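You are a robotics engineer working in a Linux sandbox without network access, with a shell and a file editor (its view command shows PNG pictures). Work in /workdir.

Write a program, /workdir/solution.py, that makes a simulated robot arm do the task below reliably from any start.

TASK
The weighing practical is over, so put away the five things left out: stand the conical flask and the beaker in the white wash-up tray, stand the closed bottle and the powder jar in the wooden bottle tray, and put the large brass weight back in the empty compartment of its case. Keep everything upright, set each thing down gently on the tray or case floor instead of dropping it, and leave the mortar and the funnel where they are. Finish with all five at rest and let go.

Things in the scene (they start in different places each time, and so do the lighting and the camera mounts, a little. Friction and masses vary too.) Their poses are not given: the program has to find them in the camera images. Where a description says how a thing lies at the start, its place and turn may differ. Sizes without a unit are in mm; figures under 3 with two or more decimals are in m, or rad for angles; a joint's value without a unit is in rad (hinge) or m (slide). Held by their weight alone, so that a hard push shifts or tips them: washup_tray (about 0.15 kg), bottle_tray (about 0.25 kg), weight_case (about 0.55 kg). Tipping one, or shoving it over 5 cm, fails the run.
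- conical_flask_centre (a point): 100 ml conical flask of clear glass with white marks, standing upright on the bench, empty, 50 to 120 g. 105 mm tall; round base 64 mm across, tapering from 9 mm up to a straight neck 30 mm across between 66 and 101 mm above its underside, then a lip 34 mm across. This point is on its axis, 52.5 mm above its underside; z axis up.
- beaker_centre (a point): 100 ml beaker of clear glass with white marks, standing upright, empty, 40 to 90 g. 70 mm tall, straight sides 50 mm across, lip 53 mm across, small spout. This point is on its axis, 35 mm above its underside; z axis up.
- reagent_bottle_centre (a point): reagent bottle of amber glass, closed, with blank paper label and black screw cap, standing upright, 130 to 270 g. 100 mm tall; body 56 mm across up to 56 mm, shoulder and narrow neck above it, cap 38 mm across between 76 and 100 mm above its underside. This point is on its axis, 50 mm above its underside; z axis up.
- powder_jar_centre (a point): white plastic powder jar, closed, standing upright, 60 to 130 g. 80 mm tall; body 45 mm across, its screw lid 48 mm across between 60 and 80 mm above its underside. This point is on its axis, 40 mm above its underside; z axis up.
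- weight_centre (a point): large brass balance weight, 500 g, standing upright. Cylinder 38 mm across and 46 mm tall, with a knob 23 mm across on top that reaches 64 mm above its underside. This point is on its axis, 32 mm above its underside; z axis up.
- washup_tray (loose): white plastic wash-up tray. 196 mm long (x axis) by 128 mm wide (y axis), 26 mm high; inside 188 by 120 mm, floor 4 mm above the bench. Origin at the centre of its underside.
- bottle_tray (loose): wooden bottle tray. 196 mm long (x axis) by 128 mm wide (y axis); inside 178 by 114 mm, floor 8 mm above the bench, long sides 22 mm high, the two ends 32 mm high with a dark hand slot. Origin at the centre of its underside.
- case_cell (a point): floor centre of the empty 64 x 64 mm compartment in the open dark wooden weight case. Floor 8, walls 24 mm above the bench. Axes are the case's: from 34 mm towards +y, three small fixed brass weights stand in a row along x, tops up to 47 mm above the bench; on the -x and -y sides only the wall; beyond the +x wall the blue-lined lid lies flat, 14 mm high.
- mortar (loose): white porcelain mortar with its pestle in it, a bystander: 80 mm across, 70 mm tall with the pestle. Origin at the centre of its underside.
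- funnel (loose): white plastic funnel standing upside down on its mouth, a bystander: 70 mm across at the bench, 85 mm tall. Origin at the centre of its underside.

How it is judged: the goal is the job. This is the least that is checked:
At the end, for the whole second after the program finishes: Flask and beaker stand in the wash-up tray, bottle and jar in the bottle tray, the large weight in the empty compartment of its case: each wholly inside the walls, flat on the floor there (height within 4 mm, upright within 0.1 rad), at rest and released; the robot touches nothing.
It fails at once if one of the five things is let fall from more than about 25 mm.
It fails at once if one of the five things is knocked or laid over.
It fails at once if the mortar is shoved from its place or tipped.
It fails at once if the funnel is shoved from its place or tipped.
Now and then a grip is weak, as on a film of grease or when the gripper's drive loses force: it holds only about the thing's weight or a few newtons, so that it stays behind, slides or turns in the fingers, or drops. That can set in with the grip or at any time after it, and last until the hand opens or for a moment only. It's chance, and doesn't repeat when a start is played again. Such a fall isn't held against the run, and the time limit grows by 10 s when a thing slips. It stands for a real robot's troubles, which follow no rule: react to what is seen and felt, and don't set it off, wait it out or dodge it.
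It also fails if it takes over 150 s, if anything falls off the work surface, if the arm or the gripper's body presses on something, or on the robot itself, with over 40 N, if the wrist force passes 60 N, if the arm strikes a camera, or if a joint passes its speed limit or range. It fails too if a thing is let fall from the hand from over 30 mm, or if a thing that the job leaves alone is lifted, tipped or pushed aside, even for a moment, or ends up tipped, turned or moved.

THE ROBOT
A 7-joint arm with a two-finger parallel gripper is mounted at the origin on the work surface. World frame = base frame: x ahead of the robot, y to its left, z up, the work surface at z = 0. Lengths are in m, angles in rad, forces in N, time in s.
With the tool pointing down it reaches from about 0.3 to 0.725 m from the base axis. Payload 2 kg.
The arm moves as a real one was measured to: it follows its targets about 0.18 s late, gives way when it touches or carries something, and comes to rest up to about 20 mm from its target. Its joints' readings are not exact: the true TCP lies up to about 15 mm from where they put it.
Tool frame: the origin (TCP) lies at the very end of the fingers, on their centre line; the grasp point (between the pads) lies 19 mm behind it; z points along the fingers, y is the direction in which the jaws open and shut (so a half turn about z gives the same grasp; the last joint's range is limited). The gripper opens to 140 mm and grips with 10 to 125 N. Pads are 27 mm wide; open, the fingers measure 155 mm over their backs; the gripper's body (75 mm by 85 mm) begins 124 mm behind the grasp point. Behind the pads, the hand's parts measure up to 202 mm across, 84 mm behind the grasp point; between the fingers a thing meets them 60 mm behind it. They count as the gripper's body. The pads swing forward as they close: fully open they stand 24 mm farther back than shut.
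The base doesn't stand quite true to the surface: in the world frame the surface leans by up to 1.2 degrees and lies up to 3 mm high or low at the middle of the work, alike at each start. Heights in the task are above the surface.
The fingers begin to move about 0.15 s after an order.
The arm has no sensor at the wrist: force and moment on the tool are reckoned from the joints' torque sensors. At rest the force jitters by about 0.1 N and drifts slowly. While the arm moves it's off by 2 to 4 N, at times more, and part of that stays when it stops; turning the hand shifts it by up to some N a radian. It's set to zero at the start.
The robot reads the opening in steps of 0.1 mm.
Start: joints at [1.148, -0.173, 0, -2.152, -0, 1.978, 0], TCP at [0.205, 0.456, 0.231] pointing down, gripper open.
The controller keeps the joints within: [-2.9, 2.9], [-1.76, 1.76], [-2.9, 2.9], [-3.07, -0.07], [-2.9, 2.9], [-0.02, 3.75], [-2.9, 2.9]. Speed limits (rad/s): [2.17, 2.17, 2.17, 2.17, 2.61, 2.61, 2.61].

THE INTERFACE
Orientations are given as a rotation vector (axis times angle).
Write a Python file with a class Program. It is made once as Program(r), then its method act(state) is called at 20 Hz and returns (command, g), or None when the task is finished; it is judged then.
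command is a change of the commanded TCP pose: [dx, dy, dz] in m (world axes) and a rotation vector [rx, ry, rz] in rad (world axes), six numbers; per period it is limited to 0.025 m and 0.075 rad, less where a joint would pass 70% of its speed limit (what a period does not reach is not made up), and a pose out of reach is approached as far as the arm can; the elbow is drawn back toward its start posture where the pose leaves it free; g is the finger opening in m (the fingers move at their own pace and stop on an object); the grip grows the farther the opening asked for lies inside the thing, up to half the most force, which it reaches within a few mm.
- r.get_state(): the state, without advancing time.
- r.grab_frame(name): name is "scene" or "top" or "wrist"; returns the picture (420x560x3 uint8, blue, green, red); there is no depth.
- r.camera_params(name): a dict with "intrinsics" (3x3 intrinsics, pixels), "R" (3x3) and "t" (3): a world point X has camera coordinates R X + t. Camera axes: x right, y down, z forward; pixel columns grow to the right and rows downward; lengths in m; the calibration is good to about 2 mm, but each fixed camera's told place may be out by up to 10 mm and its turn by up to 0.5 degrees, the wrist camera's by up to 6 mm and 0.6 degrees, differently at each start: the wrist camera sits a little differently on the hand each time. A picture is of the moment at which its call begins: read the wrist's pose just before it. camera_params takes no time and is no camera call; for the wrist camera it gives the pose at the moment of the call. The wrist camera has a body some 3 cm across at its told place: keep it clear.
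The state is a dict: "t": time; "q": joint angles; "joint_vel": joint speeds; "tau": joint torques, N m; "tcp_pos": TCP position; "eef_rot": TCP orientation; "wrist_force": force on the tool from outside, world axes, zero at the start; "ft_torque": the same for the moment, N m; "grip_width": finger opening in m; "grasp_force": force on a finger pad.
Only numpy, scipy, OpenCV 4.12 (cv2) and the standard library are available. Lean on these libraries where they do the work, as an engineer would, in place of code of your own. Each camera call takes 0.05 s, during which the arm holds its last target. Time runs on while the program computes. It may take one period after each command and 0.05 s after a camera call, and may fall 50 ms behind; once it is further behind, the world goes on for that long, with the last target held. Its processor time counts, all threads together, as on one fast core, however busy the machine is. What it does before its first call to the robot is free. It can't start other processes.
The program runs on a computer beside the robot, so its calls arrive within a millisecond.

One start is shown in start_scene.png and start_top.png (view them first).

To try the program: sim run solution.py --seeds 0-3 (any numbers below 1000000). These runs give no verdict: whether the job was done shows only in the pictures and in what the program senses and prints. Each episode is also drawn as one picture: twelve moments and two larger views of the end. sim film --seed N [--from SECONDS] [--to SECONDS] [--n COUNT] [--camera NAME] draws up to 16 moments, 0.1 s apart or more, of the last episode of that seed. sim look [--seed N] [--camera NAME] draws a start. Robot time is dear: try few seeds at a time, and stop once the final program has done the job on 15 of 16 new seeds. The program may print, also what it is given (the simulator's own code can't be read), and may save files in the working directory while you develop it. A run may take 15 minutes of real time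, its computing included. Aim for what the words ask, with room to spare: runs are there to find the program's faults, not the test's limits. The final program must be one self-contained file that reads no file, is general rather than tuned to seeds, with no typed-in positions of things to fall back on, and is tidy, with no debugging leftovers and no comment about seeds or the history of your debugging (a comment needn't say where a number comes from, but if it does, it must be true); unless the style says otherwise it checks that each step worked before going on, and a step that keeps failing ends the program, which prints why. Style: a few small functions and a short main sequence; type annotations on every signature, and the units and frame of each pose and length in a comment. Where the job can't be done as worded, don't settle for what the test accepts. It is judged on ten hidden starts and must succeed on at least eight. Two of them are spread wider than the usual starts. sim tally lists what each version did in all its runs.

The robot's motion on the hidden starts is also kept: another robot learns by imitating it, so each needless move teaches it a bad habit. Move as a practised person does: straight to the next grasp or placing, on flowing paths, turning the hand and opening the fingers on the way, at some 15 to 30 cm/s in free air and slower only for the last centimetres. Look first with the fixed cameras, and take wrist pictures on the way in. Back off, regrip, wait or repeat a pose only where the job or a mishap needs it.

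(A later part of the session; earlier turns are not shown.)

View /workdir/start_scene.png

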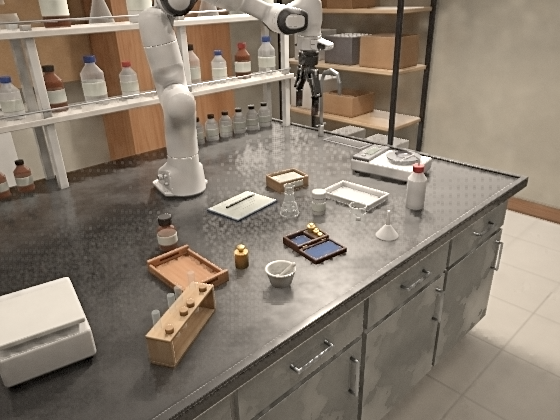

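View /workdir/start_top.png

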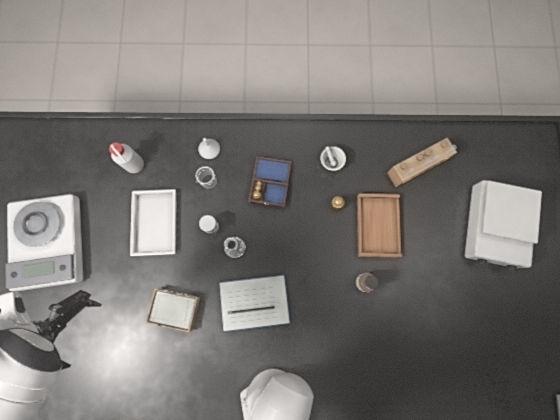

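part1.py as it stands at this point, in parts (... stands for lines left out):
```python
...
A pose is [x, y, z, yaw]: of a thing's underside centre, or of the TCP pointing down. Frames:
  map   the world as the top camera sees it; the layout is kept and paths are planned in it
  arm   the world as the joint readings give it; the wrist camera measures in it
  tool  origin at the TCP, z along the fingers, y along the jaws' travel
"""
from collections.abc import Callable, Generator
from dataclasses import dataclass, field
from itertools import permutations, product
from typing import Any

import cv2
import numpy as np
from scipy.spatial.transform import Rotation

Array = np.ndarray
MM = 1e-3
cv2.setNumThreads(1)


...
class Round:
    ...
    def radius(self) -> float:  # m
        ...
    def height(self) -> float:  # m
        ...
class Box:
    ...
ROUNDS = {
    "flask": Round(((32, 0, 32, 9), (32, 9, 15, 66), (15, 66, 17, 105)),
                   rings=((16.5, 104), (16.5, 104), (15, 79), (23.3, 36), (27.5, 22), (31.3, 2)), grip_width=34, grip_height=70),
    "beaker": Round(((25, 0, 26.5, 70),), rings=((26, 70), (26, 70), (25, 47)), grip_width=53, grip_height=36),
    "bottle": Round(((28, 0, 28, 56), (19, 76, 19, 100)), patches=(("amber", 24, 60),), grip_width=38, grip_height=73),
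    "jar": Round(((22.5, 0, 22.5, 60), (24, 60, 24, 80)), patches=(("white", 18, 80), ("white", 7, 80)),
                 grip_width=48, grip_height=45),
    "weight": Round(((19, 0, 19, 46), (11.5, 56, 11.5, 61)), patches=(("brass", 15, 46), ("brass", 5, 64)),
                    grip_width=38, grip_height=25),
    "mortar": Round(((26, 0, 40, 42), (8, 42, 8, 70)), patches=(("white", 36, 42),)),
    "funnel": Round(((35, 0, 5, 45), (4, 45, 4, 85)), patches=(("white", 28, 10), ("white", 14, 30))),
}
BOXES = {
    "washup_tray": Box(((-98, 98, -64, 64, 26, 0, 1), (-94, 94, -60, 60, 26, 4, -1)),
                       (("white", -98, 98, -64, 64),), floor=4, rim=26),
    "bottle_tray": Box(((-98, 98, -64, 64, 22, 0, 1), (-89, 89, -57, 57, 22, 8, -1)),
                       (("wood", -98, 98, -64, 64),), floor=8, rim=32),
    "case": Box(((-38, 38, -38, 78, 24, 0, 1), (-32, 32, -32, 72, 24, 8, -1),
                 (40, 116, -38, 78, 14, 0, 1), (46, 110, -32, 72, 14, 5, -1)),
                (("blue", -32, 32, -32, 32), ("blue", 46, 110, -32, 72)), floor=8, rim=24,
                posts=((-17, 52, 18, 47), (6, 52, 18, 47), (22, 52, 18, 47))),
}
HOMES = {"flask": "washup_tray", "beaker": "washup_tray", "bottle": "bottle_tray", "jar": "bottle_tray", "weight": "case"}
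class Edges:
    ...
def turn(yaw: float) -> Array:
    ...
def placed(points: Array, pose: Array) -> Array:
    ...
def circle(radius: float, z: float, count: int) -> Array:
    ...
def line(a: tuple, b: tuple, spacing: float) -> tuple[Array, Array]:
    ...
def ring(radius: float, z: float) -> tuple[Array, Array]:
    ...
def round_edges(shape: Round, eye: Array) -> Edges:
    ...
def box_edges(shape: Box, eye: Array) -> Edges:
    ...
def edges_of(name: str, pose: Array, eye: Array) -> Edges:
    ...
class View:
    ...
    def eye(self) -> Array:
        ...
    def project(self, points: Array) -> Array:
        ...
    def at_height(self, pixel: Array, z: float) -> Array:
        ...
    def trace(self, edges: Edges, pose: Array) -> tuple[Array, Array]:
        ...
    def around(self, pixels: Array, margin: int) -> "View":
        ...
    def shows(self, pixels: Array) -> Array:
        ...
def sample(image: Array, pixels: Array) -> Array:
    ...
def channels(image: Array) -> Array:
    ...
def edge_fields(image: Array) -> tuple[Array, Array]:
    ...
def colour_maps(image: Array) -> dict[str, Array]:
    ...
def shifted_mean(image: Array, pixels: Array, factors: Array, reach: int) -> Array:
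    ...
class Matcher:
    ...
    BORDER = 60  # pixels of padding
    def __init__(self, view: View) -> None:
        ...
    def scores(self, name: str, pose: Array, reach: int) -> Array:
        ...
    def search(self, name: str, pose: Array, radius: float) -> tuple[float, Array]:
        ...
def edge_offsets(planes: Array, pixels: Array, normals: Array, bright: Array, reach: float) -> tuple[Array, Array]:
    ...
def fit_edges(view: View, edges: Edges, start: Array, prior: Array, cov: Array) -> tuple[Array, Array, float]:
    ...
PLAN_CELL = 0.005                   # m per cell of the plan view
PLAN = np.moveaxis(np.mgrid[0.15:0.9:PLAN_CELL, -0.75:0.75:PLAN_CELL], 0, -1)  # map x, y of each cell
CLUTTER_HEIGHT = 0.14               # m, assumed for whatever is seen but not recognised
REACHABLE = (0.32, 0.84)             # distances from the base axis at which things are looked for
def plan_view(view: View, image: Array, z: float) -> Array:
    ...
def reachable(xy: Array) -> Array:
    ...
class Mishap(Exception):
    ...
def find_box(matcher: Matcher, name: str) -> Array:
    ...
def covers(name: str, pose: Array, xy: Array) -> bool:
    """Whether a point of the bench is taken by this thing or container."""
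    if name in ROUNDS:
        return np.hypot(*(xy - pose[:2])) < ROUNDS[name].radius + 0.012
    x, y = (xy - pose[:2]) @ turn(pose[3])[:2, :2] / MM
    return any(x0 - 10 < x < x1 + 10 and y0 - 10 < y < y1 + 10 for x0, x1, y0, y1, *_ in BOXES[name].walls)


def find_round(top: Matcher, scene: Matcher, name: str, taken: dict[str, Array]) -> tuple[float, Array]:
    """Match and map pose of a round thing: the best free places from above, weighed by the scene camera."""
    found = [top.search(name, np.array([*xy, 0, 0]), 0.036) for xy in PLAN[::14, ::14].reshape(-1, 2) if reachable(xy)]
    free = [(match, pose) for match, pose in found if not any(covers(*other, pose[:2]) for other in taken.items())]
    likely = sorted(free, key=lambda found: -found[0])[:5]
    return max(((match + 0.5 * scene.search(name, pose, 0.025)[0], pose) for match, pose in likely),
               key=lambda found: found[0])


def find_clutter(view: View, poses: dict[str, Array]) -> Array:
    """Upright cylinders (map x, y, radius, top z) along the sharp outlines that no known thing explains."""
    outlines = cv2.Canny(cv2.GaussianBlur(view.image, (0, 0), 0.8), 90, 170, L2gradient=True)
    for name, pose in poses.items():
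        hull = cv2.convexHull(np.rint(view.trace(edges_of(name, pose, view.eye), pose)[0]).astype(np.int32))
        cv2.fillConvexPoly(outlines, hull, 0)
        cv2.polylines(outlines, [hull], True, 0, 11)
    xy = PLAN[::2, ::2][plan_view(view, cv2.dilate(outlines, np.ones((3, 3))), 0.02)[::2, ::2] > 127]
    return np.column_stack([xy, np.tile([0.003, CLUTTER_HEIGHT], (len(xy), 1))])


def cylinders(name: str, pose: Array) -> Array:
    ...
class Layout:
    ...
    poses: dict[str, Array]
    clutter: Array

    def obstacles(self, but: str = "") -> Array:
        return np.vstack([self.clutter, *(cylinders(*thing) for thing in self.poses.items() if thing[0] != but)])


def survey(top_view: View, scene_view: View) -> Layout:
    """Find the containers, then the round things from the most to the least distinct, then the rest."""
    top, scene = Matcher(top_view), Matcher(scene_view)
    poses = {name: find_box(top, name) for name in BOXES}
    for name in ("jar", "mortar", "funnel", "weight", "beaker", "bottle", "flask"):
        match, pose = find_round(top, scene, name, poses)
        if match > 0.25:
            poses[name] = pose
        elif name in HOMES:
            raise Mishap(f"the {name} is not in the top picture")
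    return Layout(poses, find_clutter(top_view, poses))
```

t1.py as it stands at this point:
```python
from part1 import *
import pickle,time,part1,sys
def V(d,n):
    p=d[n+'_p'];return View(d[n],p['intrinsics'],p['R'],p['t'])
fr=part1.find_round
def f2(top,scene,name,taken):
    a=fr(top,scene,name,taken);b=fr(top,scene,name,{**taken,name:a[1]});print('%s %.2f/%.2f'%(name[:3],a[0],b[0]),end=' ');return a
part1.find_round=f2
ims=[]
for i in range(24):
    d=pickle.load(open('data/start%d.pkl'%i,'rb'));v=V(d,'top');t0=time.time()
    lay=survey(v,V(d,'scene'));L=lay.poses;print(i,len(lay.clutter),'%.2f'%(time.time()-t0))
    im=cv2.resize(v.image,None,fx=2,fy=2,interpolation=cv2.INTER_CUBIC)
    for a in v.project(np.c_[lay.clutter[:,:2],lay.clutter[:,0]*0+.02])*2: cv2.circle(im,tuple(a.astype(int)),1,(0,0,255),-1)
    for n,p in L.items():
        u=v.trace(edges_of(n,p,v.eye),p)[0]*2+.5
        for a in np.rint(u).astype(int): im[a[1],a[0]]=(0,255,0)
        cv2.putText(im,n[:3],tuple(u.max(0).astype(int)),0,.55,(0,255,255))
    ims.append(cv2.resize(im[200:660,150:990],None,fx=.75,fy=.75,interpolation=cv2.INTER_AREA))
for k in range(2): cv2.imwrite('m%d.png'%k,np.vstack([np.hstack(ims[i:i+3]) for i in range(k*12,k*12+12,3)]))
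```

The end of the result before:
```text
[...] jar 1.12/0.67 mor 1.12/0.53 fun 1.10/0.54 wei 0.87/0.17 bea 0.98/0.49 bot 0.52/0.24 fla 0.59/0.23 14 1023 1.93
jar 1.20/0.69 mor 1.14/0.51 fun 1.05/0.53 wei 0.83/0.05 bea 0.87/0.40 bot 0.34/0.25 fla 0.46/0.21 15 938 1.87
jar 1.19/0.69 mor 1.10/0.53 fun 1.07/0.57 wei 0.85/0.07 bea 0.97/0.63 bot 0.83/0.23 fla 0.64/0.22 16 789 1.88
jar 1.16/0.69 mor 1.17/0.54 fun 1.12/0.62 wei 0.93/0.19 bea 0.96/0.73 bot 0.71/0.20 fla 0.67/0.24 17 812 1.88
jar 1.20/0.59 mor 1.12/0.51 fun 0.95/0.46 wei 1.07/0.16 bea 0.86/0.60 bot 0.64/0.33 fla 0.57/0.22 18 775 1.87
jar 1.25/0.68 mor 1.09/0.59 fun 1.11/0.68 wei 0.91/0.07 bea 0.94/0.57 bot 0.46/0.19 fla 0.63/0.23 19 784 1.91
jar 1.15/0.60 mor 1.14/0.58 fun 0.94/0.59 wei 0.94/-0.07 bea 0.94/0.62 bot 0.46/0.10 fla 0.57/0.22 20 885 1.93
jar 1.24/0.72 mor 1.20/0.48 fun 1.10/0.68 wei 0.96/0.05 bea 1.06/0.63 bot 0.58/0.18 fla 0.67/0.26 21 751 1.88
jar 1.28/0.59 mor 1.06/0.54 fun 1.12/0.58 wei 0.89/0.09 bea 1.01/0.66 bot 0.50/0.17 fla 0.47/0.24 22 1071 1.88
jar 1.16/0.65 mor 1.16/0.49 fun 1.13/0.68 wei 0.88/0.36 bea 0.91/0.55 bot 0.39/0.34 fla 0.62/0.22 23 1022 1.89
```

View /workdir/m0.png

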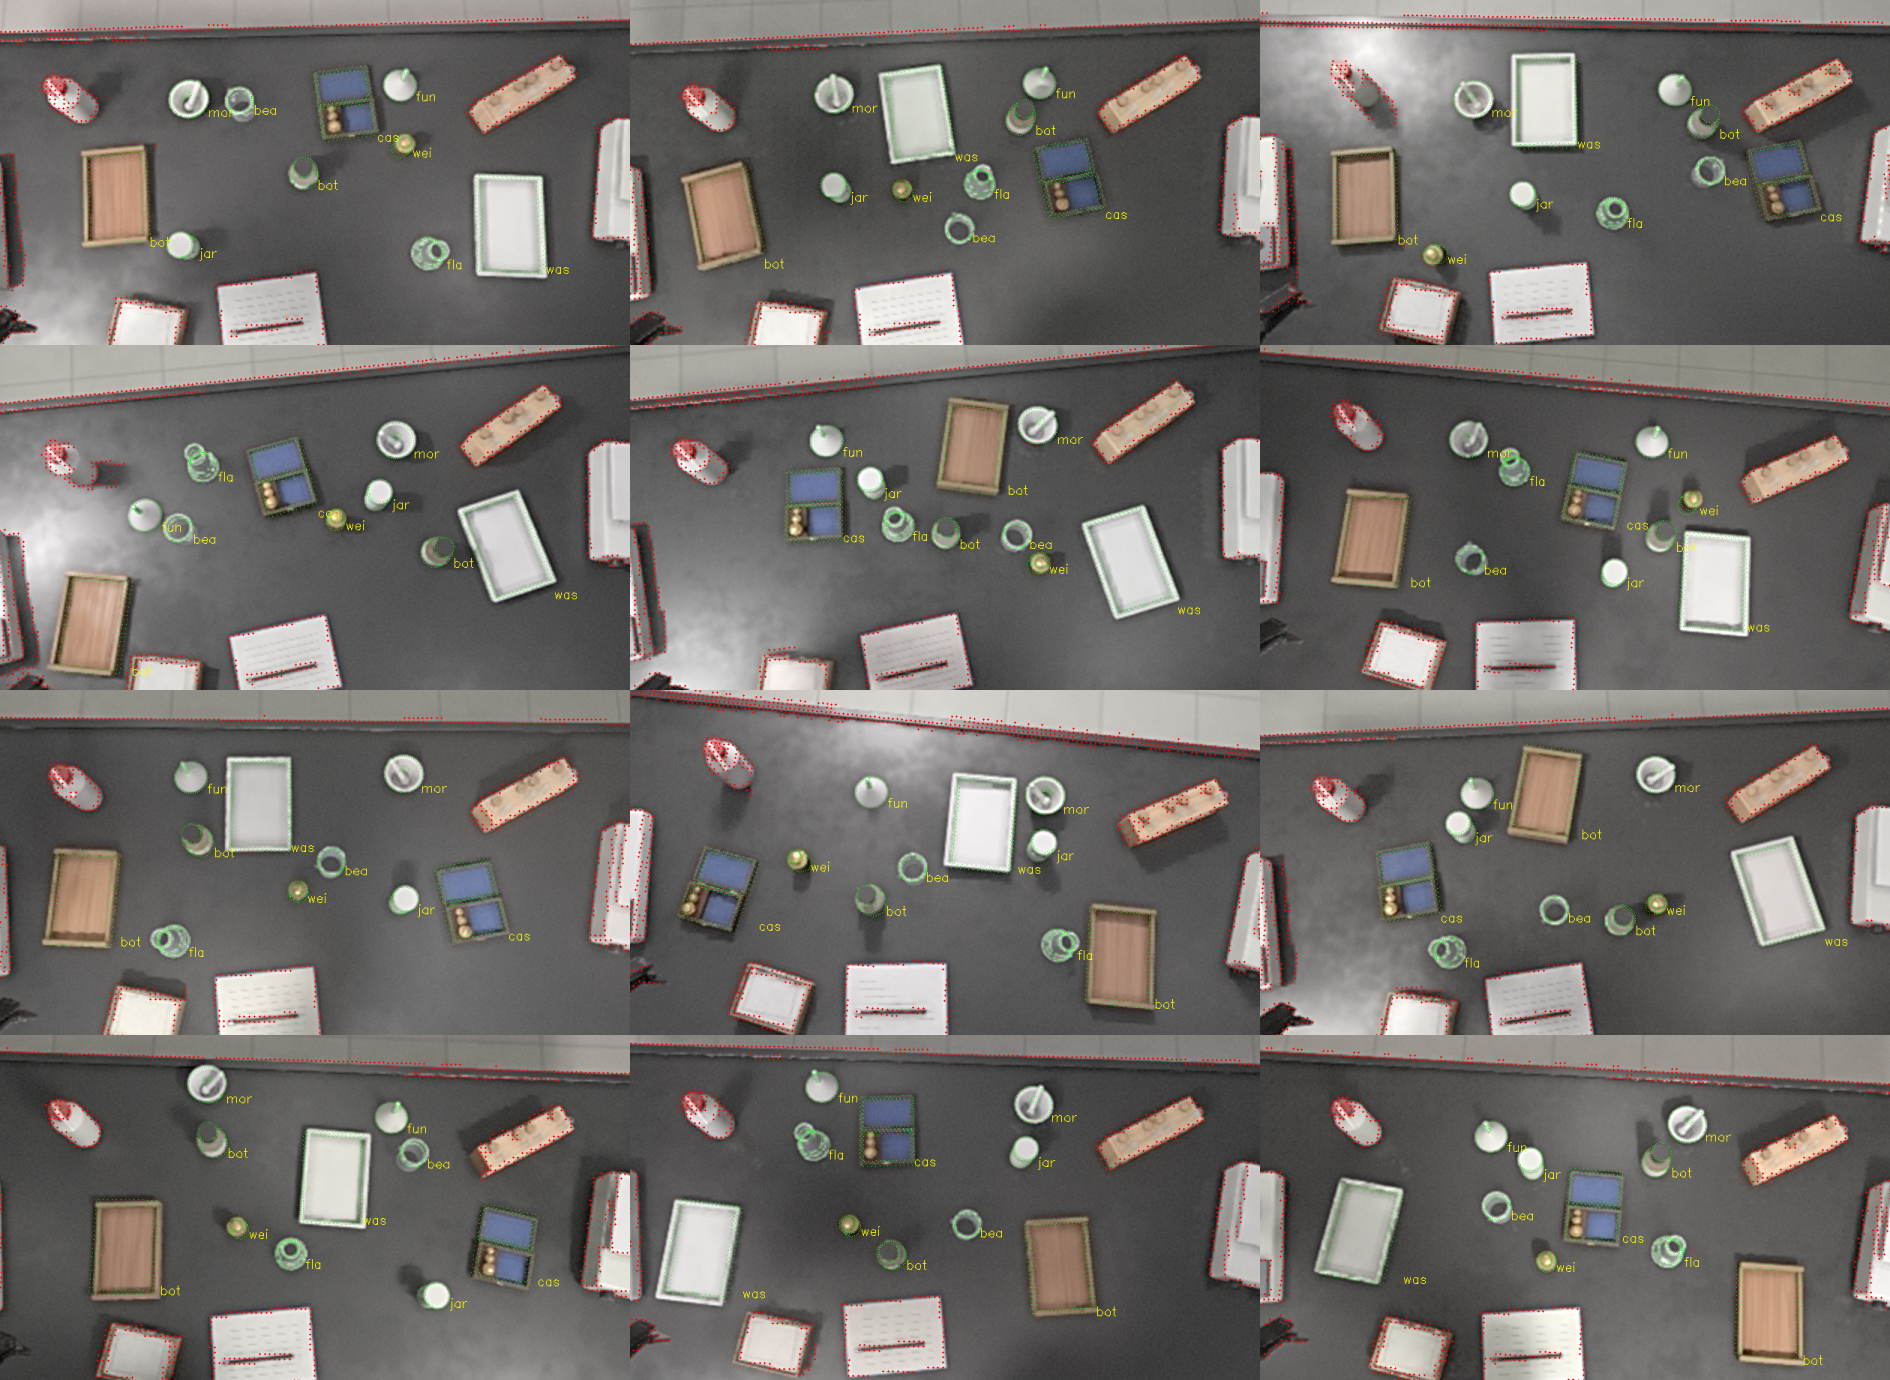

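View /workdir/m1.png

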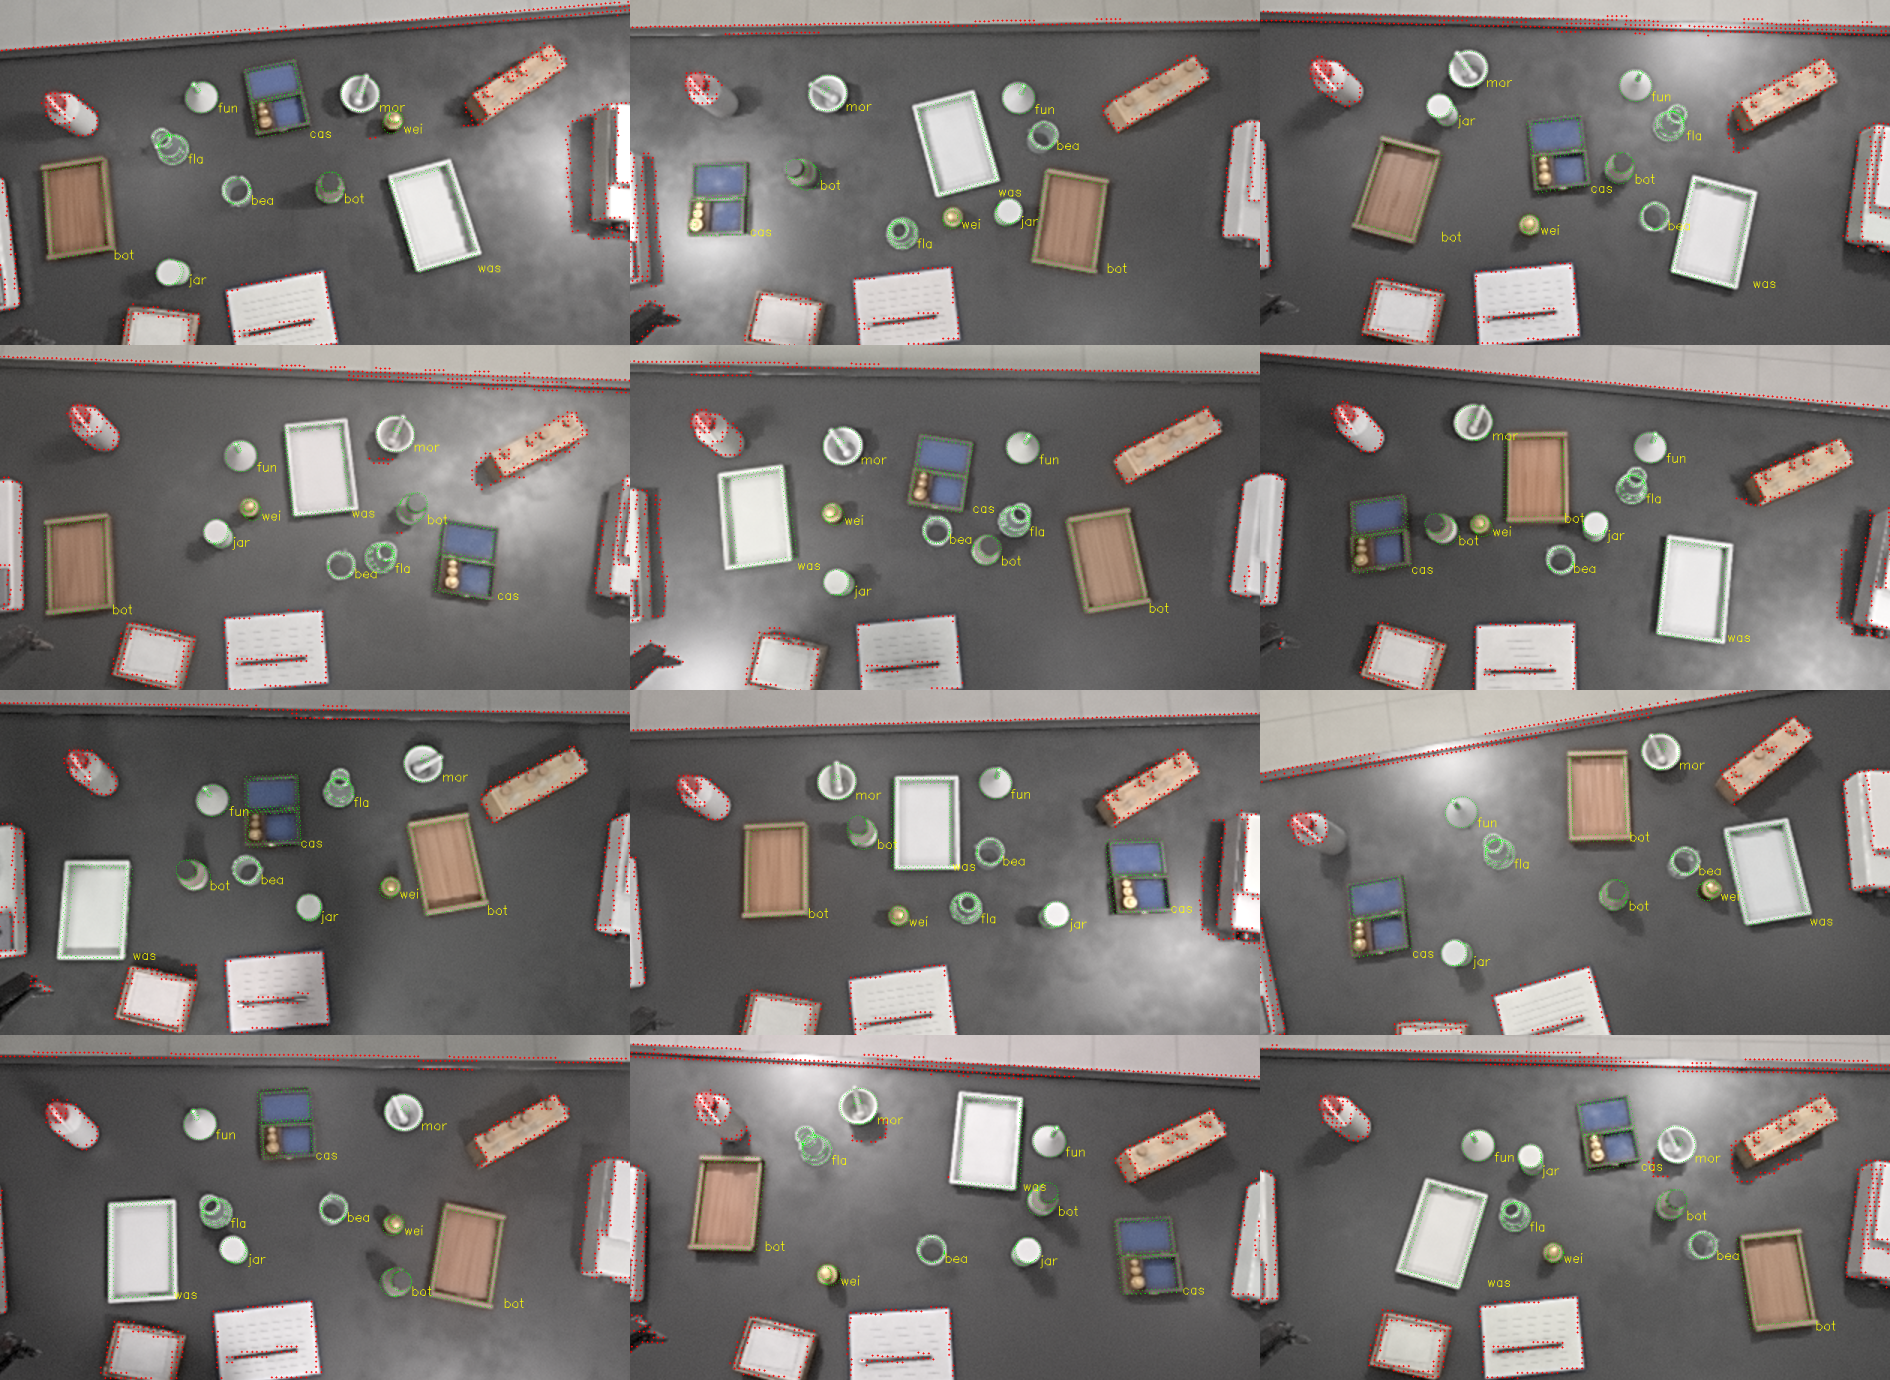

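```bash
cd /workdir; python3 - <<'E'
s=open('/workdir/part1.py').read()
a=s.index('def find_round');b=s.index('def find_clutter')
s=s[:a]+'''def propose(top: Matcher, scene: Matcher, name: str, boxes: dict[str, Array]) -> list[tuple[float, Array]]:
    """Likely (match, map pose) pairs of a round thing: found from above, weighed by the scene camera."""
    found = [top.search(name, np.array([*xy, 0, 0]), 0.036) for xy in PLAN[::14, ::14].reshape(-1, 2) if reachable(xy)]
    free = [(match, pose) for match, pose in found if not any(covers(*box, pose[:2]) for box in boxes.items())]
    likely = sorted(free, key=lambda pair: -pair[0])[:8]
    return [(match + 0.5 * scene.search(name, pose, 0.025)[0], pose) for match, pose in likely]


def assign(proposals: dict[str, list[tuple[float, Array]]]) -> dict[str, Array]:
    """Give each round thing a site of its own, for the best total match."""
    sites: list[Array] = []
    table = np.zeros((len(proposals), sum(map(len, proposals.values()))))
    poses = {}
    ranked = sorted(((match, row, pose) for row, pairs in enumerate(proposals.values()) for match, pose in pairs),
                    key=lambda entry: -entry[0])
    for match, row, pose in ranked:
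        column = next((i for i, site in enumerate(sites) if np.linalg.norm(site - pose) < 0.042), len(sites))
        if column == len(sites):
            sites.append(pose)
        if match > table[row, column]:
            table[row, column], poses[row, column] = match, pose
    chosen = zip(proposals, *linear_sum_assignment(table, maximize=True))
    return {name: poses[row, column] for name, row, column in chosen if table[row, column] > 0.2}


'''+s[b:]
a=s.index('def survey')
s=s[:a]+'''def survey(top_view: View, scene_view: View) -> Layout:
    """Find the containers, the round things and the clutter."""
    top, scene = Matcher(top_view), Matcher(scene_view)
    boxes = {name: find_box(top, name) for name in BOXES}
    poses = boxes | assign({name: propose(top, scene, name, boxes) for name in ROUNDS})
    if missing := HOMES.keys() - poses.keys():
        raise Mishap(f"not found in the top picture: {', '.join(missing)}")
    return Layout(poses, find_clutter(top_view, poses))
'''
s=s.replace("from scipy.spatial.transform","from scipy.optimize import linear_sum_assignment\nfrom scipy.spatial.transform")
open('/workdir/part1.py','w').write(s)
E
cat > part2.py <<'E'


# ---------------------------------------------------------------- the hand

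DOWN = np.diag([1.0, -1.0, -1.0])   # tool axes in a pose's own axes


def swing(opening: float) -> float:
    """How far the fingertips stand behind the TCP at this opening (m): they swing on links."""
    return 0.1 * (1 - np.sqrt(1 - (opening * 5 - 0.05) ** 2))


def hand_parts(opening: float) -> list[Array]:
    """Convex parts of the hand as points in its pose's own frame (m; z up from the TCP)."""
    w, tip = opening / 2 / MM, swing(opening) / MM
    pad = [(14, w, tip), (14, w + 8, tip), (14, w, tip + 30), (14, w + 9, tip + 30), (14, w, tip + 66), (14, w + 14, tip + 55)]
    links = [(19, w + 2, tip + 66), (19, w + 20, tip + 55), (14, w + 32, tip + 75), (14, w / 2 + 50, 125), (19, 5, 150), (14, 66, 160)]
    parts = [[(sx * x, sy * y, z) for x, y, z in part for sx in (-1, 1)] for part in (pad, links) for sy in (-1, 1)]
    return [np.array(part) * MM for part in (*parts, list(product((-38, 38), (-43, 43), (143, 170))))]


def load_part(name: str, offset: Array) -> Array:
    """Points around a held thing whose underside is at offset from the TCP (m, hand's own frame)."""
    circles = {circ for part in ROUNDS[name].parts for circ in (part[:2], part[2:])}
    return np.vstack([circle(*circ, 10) for circ in circles]) * MM + offset


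def mount_error(view: View, tcp: Array, tool: Array) -> Array:
    """Where the wide open pads appear, less where they are: a pose in the tool frame."""
    tip, lines = -swing(0.14) / MM, []
    for y in (-70, 70):
        back = y + np.sign(y) * 7
        lines += [line((-13.5, y, tip), (13.5, y, tip), 1.5), line((13.5, y, tip), (13.5, y, tip - 30), 2),
                  line((-13.5, back, tip), (-13.5, back, tip - 40), 2), line((-13.5, y, tip), (-13.5, back, tip), 1.5)]
    points, tangents = map(np.vstack, zip(*lines))
    edges = Edges(points * MM, tangents, np.zeros(len(points), bool))
    view = View(view.image, view.K, view.R @ tool, view.R @ tcp + view.t)
    cov = np.diag([0.004, 0.004, 0.004, 0.008]) ** 2
    starts = [np.array([x, y, 0, 0]) for x, y in product((-0.004, 0, 0.004), repeat=2)]
    error, _, found = max((fit_edges(view, edges, start, np.zeros(4), cov) for start in starts), key=lambda fit: fit[2])
    return error if found > 0.4 else np.zeros(4)


# ---------------------------------------------------------------- the arm

PERIOD = 0.05
LAG = np.array([0.14, 0.2, 0.23, 0.21, 0.15, 0.07, 0.0])  # share of the last commands in the pose, oldest first
TRIM_LIMIT = np.array([0.03, 0.03, 0.03, 0.08, 0.06, 0.06])
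TRAVEL_SPEED, RISE_SPEED, LAND_SPEED, TOUCH_SPEED = 0.28, 0.2, 0.12, 0.025  # m/s
TURN_SPEED = 0.95                                                           # rad/s

Steps = Generator[tuple[Array, float], None, Any]  # yields one (command, opening) per period


@dataclass
class Stroke:
    """A smooth change of pose: speeds up over ramp seconds, cruises, slows down. Strokes add up."""
    change: Array
    duration: float
    ramp: float
    start: float = 0.0

    @property
    def end(self) -> float:
        return self.start + self.duration

    def progress(self, t: Array) -> Array:
        """Share of the change made by time t."""
        def run_up(time: Array) -> Array:
            early = np.clip(time, 0, self.ramp)
            return early / 2 - self.ramp / (2 * np.pi) * np.sin(np.pi * early / self.ramp) + np.maximum(time - self.ramp, 0)
        cruise = self.duration - self.ramp
        return (run_up(t - self.start) - run_up(t - self.start - cruise)) / cruise

    def time_to(self, share: Array) -> Array:
        """Seconds from the start until a share of the change is made."""
        times = np.linspace(0, self.duration, 40)
        return np.interp(share, self.progress(self.start + times), times)


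def stroke(change: Array, speed: float, ramp: float) -> Stroke:
    cruise = max(np.linalg.norm(change[:3]) / speed, abs(change[3]) / TURN_SPEED, ramp)
    return Stroke(np.array(change, float), cruise + ramp, ramp)


def upward(height: float) -> Array:
    return np.array([0, 0, height, 0.0])


def orientation(pose: Array) -> Rotation:
    """Tool orientation of [x, y, z, yaw, lean about x, lean about y]."""
    return Rotation.from_rotvec([*pose[4:], 0]) * Rotation.from_matrix(turn(pose[3]) @ DOWN)


class Arm:
    """Follows a sum of strokes (arm frame), trimming away what friction and load leave of the error."""

    def __init__(self, robot: Any) -> None:
        self.robot = robot
        self.state = robot.get_state()
        self.opening = self.state["grip_width"]
        self.base = np.zeros(4)
        self.strokes: list[Stroke] = []
        self.sent = [(self.now - 1, self.measured)]  # (time, commanded pose with leans)
        self.base = self.pose
        self.trim = np.zeros(6)
        self.trim_gain = np.full(6, 0.22)
        self.mount = np.zeros(4)

    @property
    def now(self) -> float:
        return self.state["t"]

    @property
    def measured(self) -> Array:
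        """[x, y, z, yaw, lean about x, lean about y] of the tool."""
        axes, q = Rotation.from_rotvec(self.state["eef_rot"]).as_matrix(), self.state["q"]
        rough = q[0] + q[2] - q[6]
        yaw = rough + (np.arctan2(axes[1, 0], axes[0, 0]) - rough + np.pi) % (2 * np.pi) - np.pi
        return np.array([*self.state["tcp_pos"], yaw, axes[1, 2], -axes[0, 2]])

    @property
    def pose(self) -> Array:
        return self.measured[:4]

    @property
    def goal(self) -> Array:
        """The pose at which the strokes end."""
        return self.base + sum(s.change for s in self.strokes)

    @property
    def time_left(self) -> float:
        return max((s.end - self.now for s in self.strokes), default=0.0)

    def add(self, move: Stroke, delay: float = 0.0) -> None:
        move.start = self.now + max(delay, 0.0)
        self.strokes.append(move)

    def halt(self) -> None:
        """Drop all strokes and stay where the tool is."""
        self.base, self.strokes = self.pose, []

    def tick(self) -> Steps:
        """Send one period's command."""
        self.state = self.robot.get_state()
        times = [time for time, _ in self.sent]
        past = np.searchsorted(times, self.now + PERIOD * (np.arange(-len(LAG), 0) + 0.5)) - 1
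        expected = LAG @ np.array([self.sent[i][1] for i in past])
        self.trim = np.clip(self.trim + self.trim_gain * (expected - self.measured - self.trim), -TRIM_LIMIT, TRIM_LIMIT)
        self.base = self.base + sum(s.change for s in self.strokes if s.end <= self.now)
        self.strokes = [s for s in self.strokes if s.end > self.now]
        wanted = self.base + sum(s.change * s.progress(self.now + PERIOD) for s in self.strokes)
        last = self.sent[-1][1]
        step = np.array([*wanted, 0, 0]) + self.trim - last
        step[:3] /= max(1, np.linalg.norm(step[:3]) / 0.024)
        step[3:] /= max(1, np.linalg.norm(step[3:]) / 0.072)
        self.sent = self.sent[-20:] + [(self.now, last + step)]
        yield np.array([*step[:3], *(orientation(last + step) * orientation(last).inv()).as_rotvec()]), self.opening
        self.state = self.robot.get_state()

    def until(self, done: Callable[[], bool], timeout: float) -> Steps:
        """Go on until done() holds; returns whether it did in time."""
        deadline = self.now + timeout
        while not done() and self.now < deadline:
            yield from self.tick()
        return done()

    def picture(self, camera: str) -> View:
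        params = self.robot.camera_params(camera)
        return View(self.robot.grab_frame(camera), params["intrinsics"], params["R"], params["t"])

    def tool_frame(self) -> tuple[Array, Array]:
        """The TCP and the tool's axes at this moment (arm frame)."""
        self.state = self.robot.get_state()
        return self.state["tcp_pos"], Rotation.from_rotvec(self.state["eef_rot"]).as_matrix()

    def wrist_view(self, load: Array | None = None, shoot: bool = True) -> View:
        """The wrist camera's view (arm frame) with its mount corrected and the hand and its load masked."""
        tcp, tool = self.tool_frame()
        params = self.robot.camera_params("wrist")
        image = self.robot.grab_frame("wrist") if shoot else np.zeros((420, 560, 3), np.uint8)
        R = params["R"] @ tool @ turn(self.mount[3]) @ tool.T
        view = View(image, params["intrinsics"], R, params["R"] @ (tcp + tool @ self.mount[:3]) + params["t"] - R @ tcp)
        for part in hand_parts(self.state["grip_width"]) + ([] if load is None else [load]):
            hull = cv2.convexHull(np.rint(view.project(part @ DOWN @ tool.T + tcp)).astype(np.int32))
            cv2.fillConvexPoly(view.hidden, hull, 1)
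            cv2.polylines(view.hidden, [hull], True, 1, 7)
        return view


# ---------------------------------------------------------------- planning (map frame)

SIDE_MARGIN, TOP_MARGIN = 0.02, 0.025   # m kept from obstacles in passing
JAW_MARGIN, RELEASE_MARGIN = 0.014, 0.009  # m between each open pad and the thing
COMFORTABLE_REACH = 0.71                # m from the base axis
WRIST_RANGE = 2.1                       # rad of yaw either side of pointing away from the base


def spans(points: Array, obstacles: Array) -> tuple[Array, Array]:
    """Sideways and upward gap of each point to each nearby cylinder."""
    near = obstacles[np.hypot(*(obstacles[:, :2] - points[:, :2].mean(axis=0)).T) < 0.17]
    return cdist(points[:, :2], near[:, :2]) - near[:, 2], points[:, 2:] - near[:, 3]


def crowding(hand: Array, pose: Array, obstacles: Array) -> float:
    """0 with room to spare around the hand, 1 when it touches."""
    side, above = spans(placed(hand, pose), obstacles)
    gap = np.where(above > 0, np.hypot(np.maximum(side, 0), above), side).min(initial=1.0)
    return max(0.0, 1 - gap / 0.035) ** 2


def yaw_costs(hand: Array, position: Array, layout: Layout, but: str) -> tuple[Array, Array]:
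    """The yaws within the wrist's range at a position, and how awkward each is (in rad of turning)."""
    twists = np.arange(-WRIST_RANGE, WRIST_RANGE + 0.01, 0.15)
    yaws, known = np.arctan2(position[1], position[0]) + twists, layout.obstacles(but)[len(layout.clutter):]
    return yaws, 0.1 * twists ** 2 + [12 * crowding(hand, np.array([*position, yaw]), known)
                                      + 2 * crowding(hand, np.array([*position, yaw]), layout.clutter) for yaw in yaws]


def plan_travel(hand: Array, start: Array, hover: Array, obstacles: Array) -> list[Stroke]:
    """Rise, cross and sink from start to hover or above, overlapped as far as the obstacles allow."""
    length = np.hypot(*(hover - start)[:2])
    edge = min(0.004 / max(length, 1e-6), 0.5)
    shares = np.linspace(edge, 1 - edge, int(length / 0.015) + 3)
    needed = np.zeros(len(shares))
    for i, share in enumerate(shares):
        side, above = spans(placed(hand, (start + share * (hover - start)) * [1, 1, 0, 1]), obstacles)
        needed[i] = TOP_MARGIN - above[side < SIDE_MARGIN].min(initial=hand[:, 2].min())
    top, end = max(start[2], hover[2], needed.max()), max(hover[2], needed[-1])
    rise, sink = stroke(upward(top - start[2]), RISE_SPEED, 0.3), stroke(upward(end - top), RISE_SPEED, 0.35)
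    cross = stroke((hover - start) * [1, 1, 0, 1], TRAVEL_SPEED, 0.5)
    passing = cross.time_to(shares)
    cross.start = max(0.0, np.max(rise.time_to((needed - start[2]) / (top - start[2] + 1e-6)) - passing))
    clear = np.where(needed > end, cross.start + passing - sink.time_to((top - needed) / (top - end + 1e-6)), 0)
    sink.start = max(clear.max(), cross.end - sink.duration - 0.2)
    return [rise, cross, sink]


def tray_slots(tray: str, pose: Array, near: str, far: str) -> dict[str, Array]:
    """Places along a tray for its two things (tray's own frame); drawn inward when the tray is far out."""
    half, outward = BOXES[tray].walls[1][1] * MM, np.sign(pose[:2] @ turn(pose[3])[:2, 0])
    spare = half - ROUNDS[near].radius - ROUNDS[far].radius
    first, second = ROUNDS[near].radius + spare / 2 - half, half - ROUNDS[far].radius - spare / 2
    excess = np.hypot(*placed(np.array([outward * second, 0, 0]), pose)[:2]) - COMFORTABLE_REACH
    first, second = first - np.clip(excess, 0, 0.004), second - np.clip(excess, 0, 0.017)
    return {name: np.array([outward * x, 0, BOXES[tray].floor * MM]) for name, x in ((near, first), (far, second))}


def plan_job(layout: Layout, start: Array) -> list[tuple[str, Array]]:
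    """The order of the things and each one's place in its container's frame, for the shortest way."""
    poses, plans = layout.poses, []
    for glass, closed in product(permutations(("flask", "beaker")), permutations(("bottle", "jar"))):
        slots = (tray_slots("washup_tray", poses["washup_tray"], *glass) | tray_slots("bottle_tray", poses["bottle_tray"], *closed)
                 | {"weight": np.array([0, 0, BOXES["case"].floor * MM])})
        stops = {name: (poses[name][:2], placed(slot, poses[HOMES[name]])[:2]) for name, slot in slots.items()}
        for order in permutations(slots):
            way = np.linalg.norm(np.diff([start[:2], *(xy for name in order for xy in stops[name])], axis=0), axis=1).sum()
            hemmed_in = sum(ROUNDS[b].height > ROUNDS[a].height and np.hypot(*(poses[a] - poses[b])[:2]) < 0.1
                            for a, b in combinations(order, 2))
            plans.append((way + 0.15 * hemmed_in, [(name, slots[name]) for name in order]))
    return min(plans, key=lambda plan: plan[0])[1]


# ---------------------------------------------------------------- the job

@dataclass
class Track:
    """A thing's pose in the arm frame, refined by wrist pictures."""
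    name: str
    pose: Array
    cov: Array = field(default_factory=lambda: np.diag([0.012, 0.012, 0.007, 0.03]) ** 2)
    sightings: int = 0

    def pixels(self, view: View) -> Array:
        return view.trace(edges_of(self.name, self.pose, view.eye), self.pose)[0]

    def in_sight(self, view: View) -> bool:
        near = np.hypot(*(view.eye - self.pose[:3])[:2]) < 0.3
        return near and view.shows(self.pixels(view)).mean() > (0.6 if self.name in ROUNDS else 0.35)

    def update(self, view: View) -> bool:
        """Take in one picture; returns whether the thing was found in it."""
        view = view.around(self.pixels(view), 45)
        match, start = Matcher(view).search(self.name, self.pose, 0.035 if self.sightings < 2 else 0.012)
        agrees = np.linalg.norm((start - self.pose)[:2]) < 0.007
        cov = self.cov + np.diag([0.001, 0.001, 0.0007, 0.004]) ** 2 + np.diag([0.01, 0.01, 0, 0]) ** 2 * (not agrees)
        pose, cov, found = fit_edges(view, edges_of(self.name, start, view.eye), start, self.pose, cov)
        if found < 0.35 or match < 0.1:
            return False
        self.pose, self.cov, self.sightings = pose, cov, self.sightings + 1 if agrees else 1
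        return True


class Job:
    """Picks and places, with the arm frame's offset from the map learnt along the way."""

    def __init__(self, arm: Arm, layout: Layout) -> None:
        self.arm, self.layout = arm, layout
        self.offset = np.zeros(4)  # arm frame less map frame, near the hand

    def track(self, name: str) -> Track:
        return Track(name, self.layout.poses[name] + self.offset)

    def travel(self, hand: Array, hover: Array, but: str = "") -> float:
        """Set off for a pose (arm frame); returns the seconds until the hand is free to cross."""
        moves = plan_travel(hand, self.arm.goal - self.offset, hover - self.offset, self.layout.obstacles(but))
        for move in moves:
            self.arm.add(move, move.start)
        return moves[1].start - self.arm.now

    def home_in(self, track: Track, aim: Callable[[], Array], load: Array | None, each_period: Callable[[], None]) -> Steps:
        """Fly on, steering over aim() by wrist pictures, until it is time to go down."""
        arm, next_look, deadline = self.arm, self.arm.now, self.arm.now + self.arm.time_left + 2.0
        arrival = arm.now + arm.time_left - 0.3
        while arm.now < arrival or track.sightings < 2:
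            if arm.now > deadline:
                raise Mishap(f"the wrist camera does not find the {track.name}")
            if arm.now >= next_look and arm.now > arrival - 1.3 and track.in_sight(arm.wrist_view(load, shoot=False)):
                next_look = arm.now + 0.24
                if track.update(arm.wrist_view(load)):
                    arm.add(stroke((aim() - arm.goal) * [1, 1, 0, 0], 0.1, 0.2))
            yield from arm.tick()
            each_period()
        self.offset = (track.pose - self.layout.poses[track.name]) * [1, 1, 1, 0]

    def choose_yaws(self, name: str, slot: Array) -> tuple[float, float]:
        """Yaws for the grasp and for the placing: room for the hand first, little turning second."""
        shape, poses = ROUNDS[name], self.layout.poses
        lift = [0, 0, shape.grip_height * MM]
        (picks, pick_costs), (places, place_costs) = (
            yaw_costs(np.vstack(hand_parts(shape.grip_width * MM + 2 * margin)), spot + lift, self.layout, name)
            for spot, margin in ((poses[name][:3], JAW_MARGIN), (placed(slot, poses[HOMES[name]]), RELEASE_MARGIN)))
        costs = (pick_costs + 0.5 * abs(picks - self.arm.goal[3]))[:, None] + place_costs + 0.5 * abs(picks[:, None] - places)
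        i, j = np.unravel_index(np.argmin(costs), costs.shape)
        return picks[i], places[j]

    def pick(self, name: str, yaw: float) -> Steps:
        """Grasp a thing; returns its underside's place in the hand's own frame."""
        arm, shape, track = self.arm, ROUNDS[name], self.track(name)
        width = shape.grip_width * MM

        def grasp() -> Array:
            return np.array([*track.pose[:2], track.pose[2] + shape.grip_height * MM - swing(width), yaw])

        def shape_hand() -> None:
            if arm.now > free_at:
                arm.opening = width + 2 * JAW_MARGIN

        hand = np.vstack(hand_parts(width + 2 * JAW_MARGIN) + hand_parts(arm.opening))
        free_at = arm.now + self.travel(hand, grasp() + upward(shape.height - shape.grip_height * MM + 0.035)) + 0.3
        yield from self.home_in(track, grasp, None, shape_hand)
        arm.add(stroke(grasp() - arm.goal, LAND_SPEED, 0.35))
        if not (yield from arm.until(lambda: np.linalg.norm((arm.pose - arm.goal)[:3]) < 0.004, 3.0)):
            raise Mishap(f"the hand does not get down to the {name}")
        arm.opening = width - 0.012
        gripped = yield from arm.until(lambda: arm.state["grasp_force"] > 20, 1.0)
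        if not gripped or abs(arm.state["grip_width"] - width) > 0.008:
            raise Mishap(f"no firm grip on the {name}")
        return (track.pose - arm.pose)[:3] @ turn(yaw) * [1, 0, 1]

    def place(self, name: str, slot: Array, yaw: float, held: Array) -> Steps:
        """Carry a thing to its slot (container's frame), set it down by feel and let go."""
        arm, track, load = self.arm, self.track(HOMES[name]), load_part(name, held)
        width = arm.state["grip_width"]

        def seat() -> Array:
            return np.array([*(placed(slot, track.pose) - turn(yaw) @ held), yaw])

        def check_grip() -> None:
            if arm.state["grip_width"] < width - 0.008:
                raise Mishap(f"the {name} slipped from the fingers")

        self.travel(np.vstack([*hand_parts(width), load]), seat() + upward(0.05), but=name)
        yield from self.home_in(track, seat, load, check_grip)
        arm.add(landing := stroke(seat() + upward(0.007) - arm.goal, LAND_SPEED, 0.35))
        arm.add(stroke(upward(-0.025), TOUCH_SPEED, 0.2), landing.duration - 0.3)
        yield from self.touch_down(seat()[2], check_grip)
        arm.opening = width + 2 * RELEASE_MARGIN
        if not (yield from arm.until(lambda: arm.state["grip_width"] > width + RELEASE_MARGIN, 1.5)):
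            raise Mishap("the fingers do not open")
        self.layout.poses[name] = np.array([*(placed(held, arm.pose) - self.offset[:3])[:2], slot[2], 0])

    def touch_down(self, seat_height: float, each_period: Callable[[], None]) -> Steps:
        """Go on down until the floor pushes back, and stop there."""
        arm, forces = self.arm, []
        while arm.time_left > 0:
            yield from arm.tick()
            each_period()
            arm.trim_gain[2] = 0.22 if arm.pose[2] > seat_height + 0.015 else 0.0
            forces.append(arm.state["wrist_force"][2])
            limit = 3.5 if arm.pose[2] < seat_height + 0.012 else 7.0
            if len(forces) > 3 and forces[-1] - np.median(forces[-10:-2]) > limit:
                break
        arm.halt()
        arm.trim_gain[2] = 0.22

    def put_away(self, name: str, slot: Array) -> Steps:
        pick_yaw, place_yaw = self.choose_yaws(name, slot)
        held = yield from self.pick(name, pick_yaw)
        yield from self.place(name, slot, place_yaw, held)


def main(robot: Any) -> Steps:
    arm = Arm(robot)
    tcp, tool = arm.tool_frame()
    arm.mount = mount_error(arm.picture("wrist"), tcp, tool)
    job = Job(arm, survey(arm.picture("top"), arm.picture("scene")))
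    plan = plan_job(job.layout, arm.pose)
    yield from arm.tick()
    for name, slot in plan:
        yield from job.put_away(name, slot)
    arm.add(stroke(upward(0.1), RISE_SPEED, 0.3))
    yield from arm.until(lambda: arm.time_left <= 0, 3.0)


class Program:
    def __init__(self, r: Any) -> None:
        self.steps = main(r)

    def act(self, state: dict[str, Any]) -> tuple[Array, float] | None:
        try:
            return next(self.steps, None)
        except Mishap as mishap:
            print(f"Stopped: {mishap}.")
            return None
E
sed -i 's/from itertools import permutations, product/from itertools import combinations, permutations, product/; s/^from scipy.spatial.transform/from scipy.spatial.distance import cdist\nfrom scipy.spatial.transform/' part1.py
cat part1.py part2.py > solution.py
cat > t3.py <<'E'
from solution import *
import solution,pickle,time
np.set_printoptions(precision=1,suppress=True,linewidth=200)
def V(d,n):
    p=d[n+'_p'];return View(d[n],p['intrinsics'],p['R'],p['t'])
fe=solution.fit_edges;last=[]
def f(*a):
    r=fe(*a);last.append((r,a));return r
solution.fit_edges=f
E=[];ims=[]
for i in range(24):
    d=pickle.load(open('data/start%d.pkl'%i,'rb'));st=d['state'];last.clear()
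    e=mount_error(V(d,'wrist'),st['tcp_pos'],Rotation.from_rotvec(st['eef_rot']).as_matrix());E.append(e)
    r,a=max(last,key=lambda l:l[0][2]);print(i,e*1e3,'%.2f'%r[2],np.sqrt(np.diag(r[1]))*1e3)
    im=cv2.resize(d['wrist'],None,fx=3,fy=3,interpolation=cv2.INTER_CUBIC)
    for u in np.rint(a[0].trace(a[1],r[0])[0]*3+1).astype(int): im[u[1],u[0]]=(0,255,0)
    ims.append(np.hstack([im[660:880,300:500],im[660:880,1000:1200]]))
print(np.mean(E,0)*1e3,np.std(E,0)*1e3,swing(.14),swing(0))
cv2.imwrite('m.png',np.vstack([np.hstack(ims[i:i+4]) for i in range(0,24,4)]))
E
python3 t3.py
```

View /workdir/m.png

```text
Traceback (most recent call last):
  File "/workdir/t3.py", line 13, in <module>
    e=mount_error(V(d,'wrist'),st['tcp_pos'],Rotation.from_rotvec(st['eef_rot']).as_matrix());E.append(e)
  File "/workdir/solution.py", line 468, in mount_error
    error, _, found = max((fit_edges(view, edges, start, np.zeros(4), cov) for start in starts), key=lambda fit: fit[2])
                      ~~~^^^^^^^^^^^^^^^^^^^^^^^^^^^^^^^^^^^^^^^^^^^^^^^^^^^^^^^^^^^^^^^^^^^^^^^^^^^^^^^^^^^^^^^^^^^^^^^
  File "/workdir/solution.py", line 468, in <genexpr>
    error, _, found = max((fit_edges(view, edges, start, np.zeros(4), cov) for start in starts), key=lambda fit: fit[2])
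                           ~~~~~~~~~^^^^^^^^^^^^^^^^^^^^^^^^^^^^^^^^^^^^^^
  File "/workdir/t3.py", line 8, in f
    r=fe(*a);last.append((r,a));return r
  File "/workdir/solution.py", line 303, in fit_edges
    pose += np.linalg.solve(info, jacobian.T @ (weights * offsets) + prior_info @ (prior - pose))
numpy._core._exceptions._UFuncOutputCastingError: Cannot cast ufunc 'add' output from dtype('float64') to dtype('int64') with casting rule 'same_kind'
```

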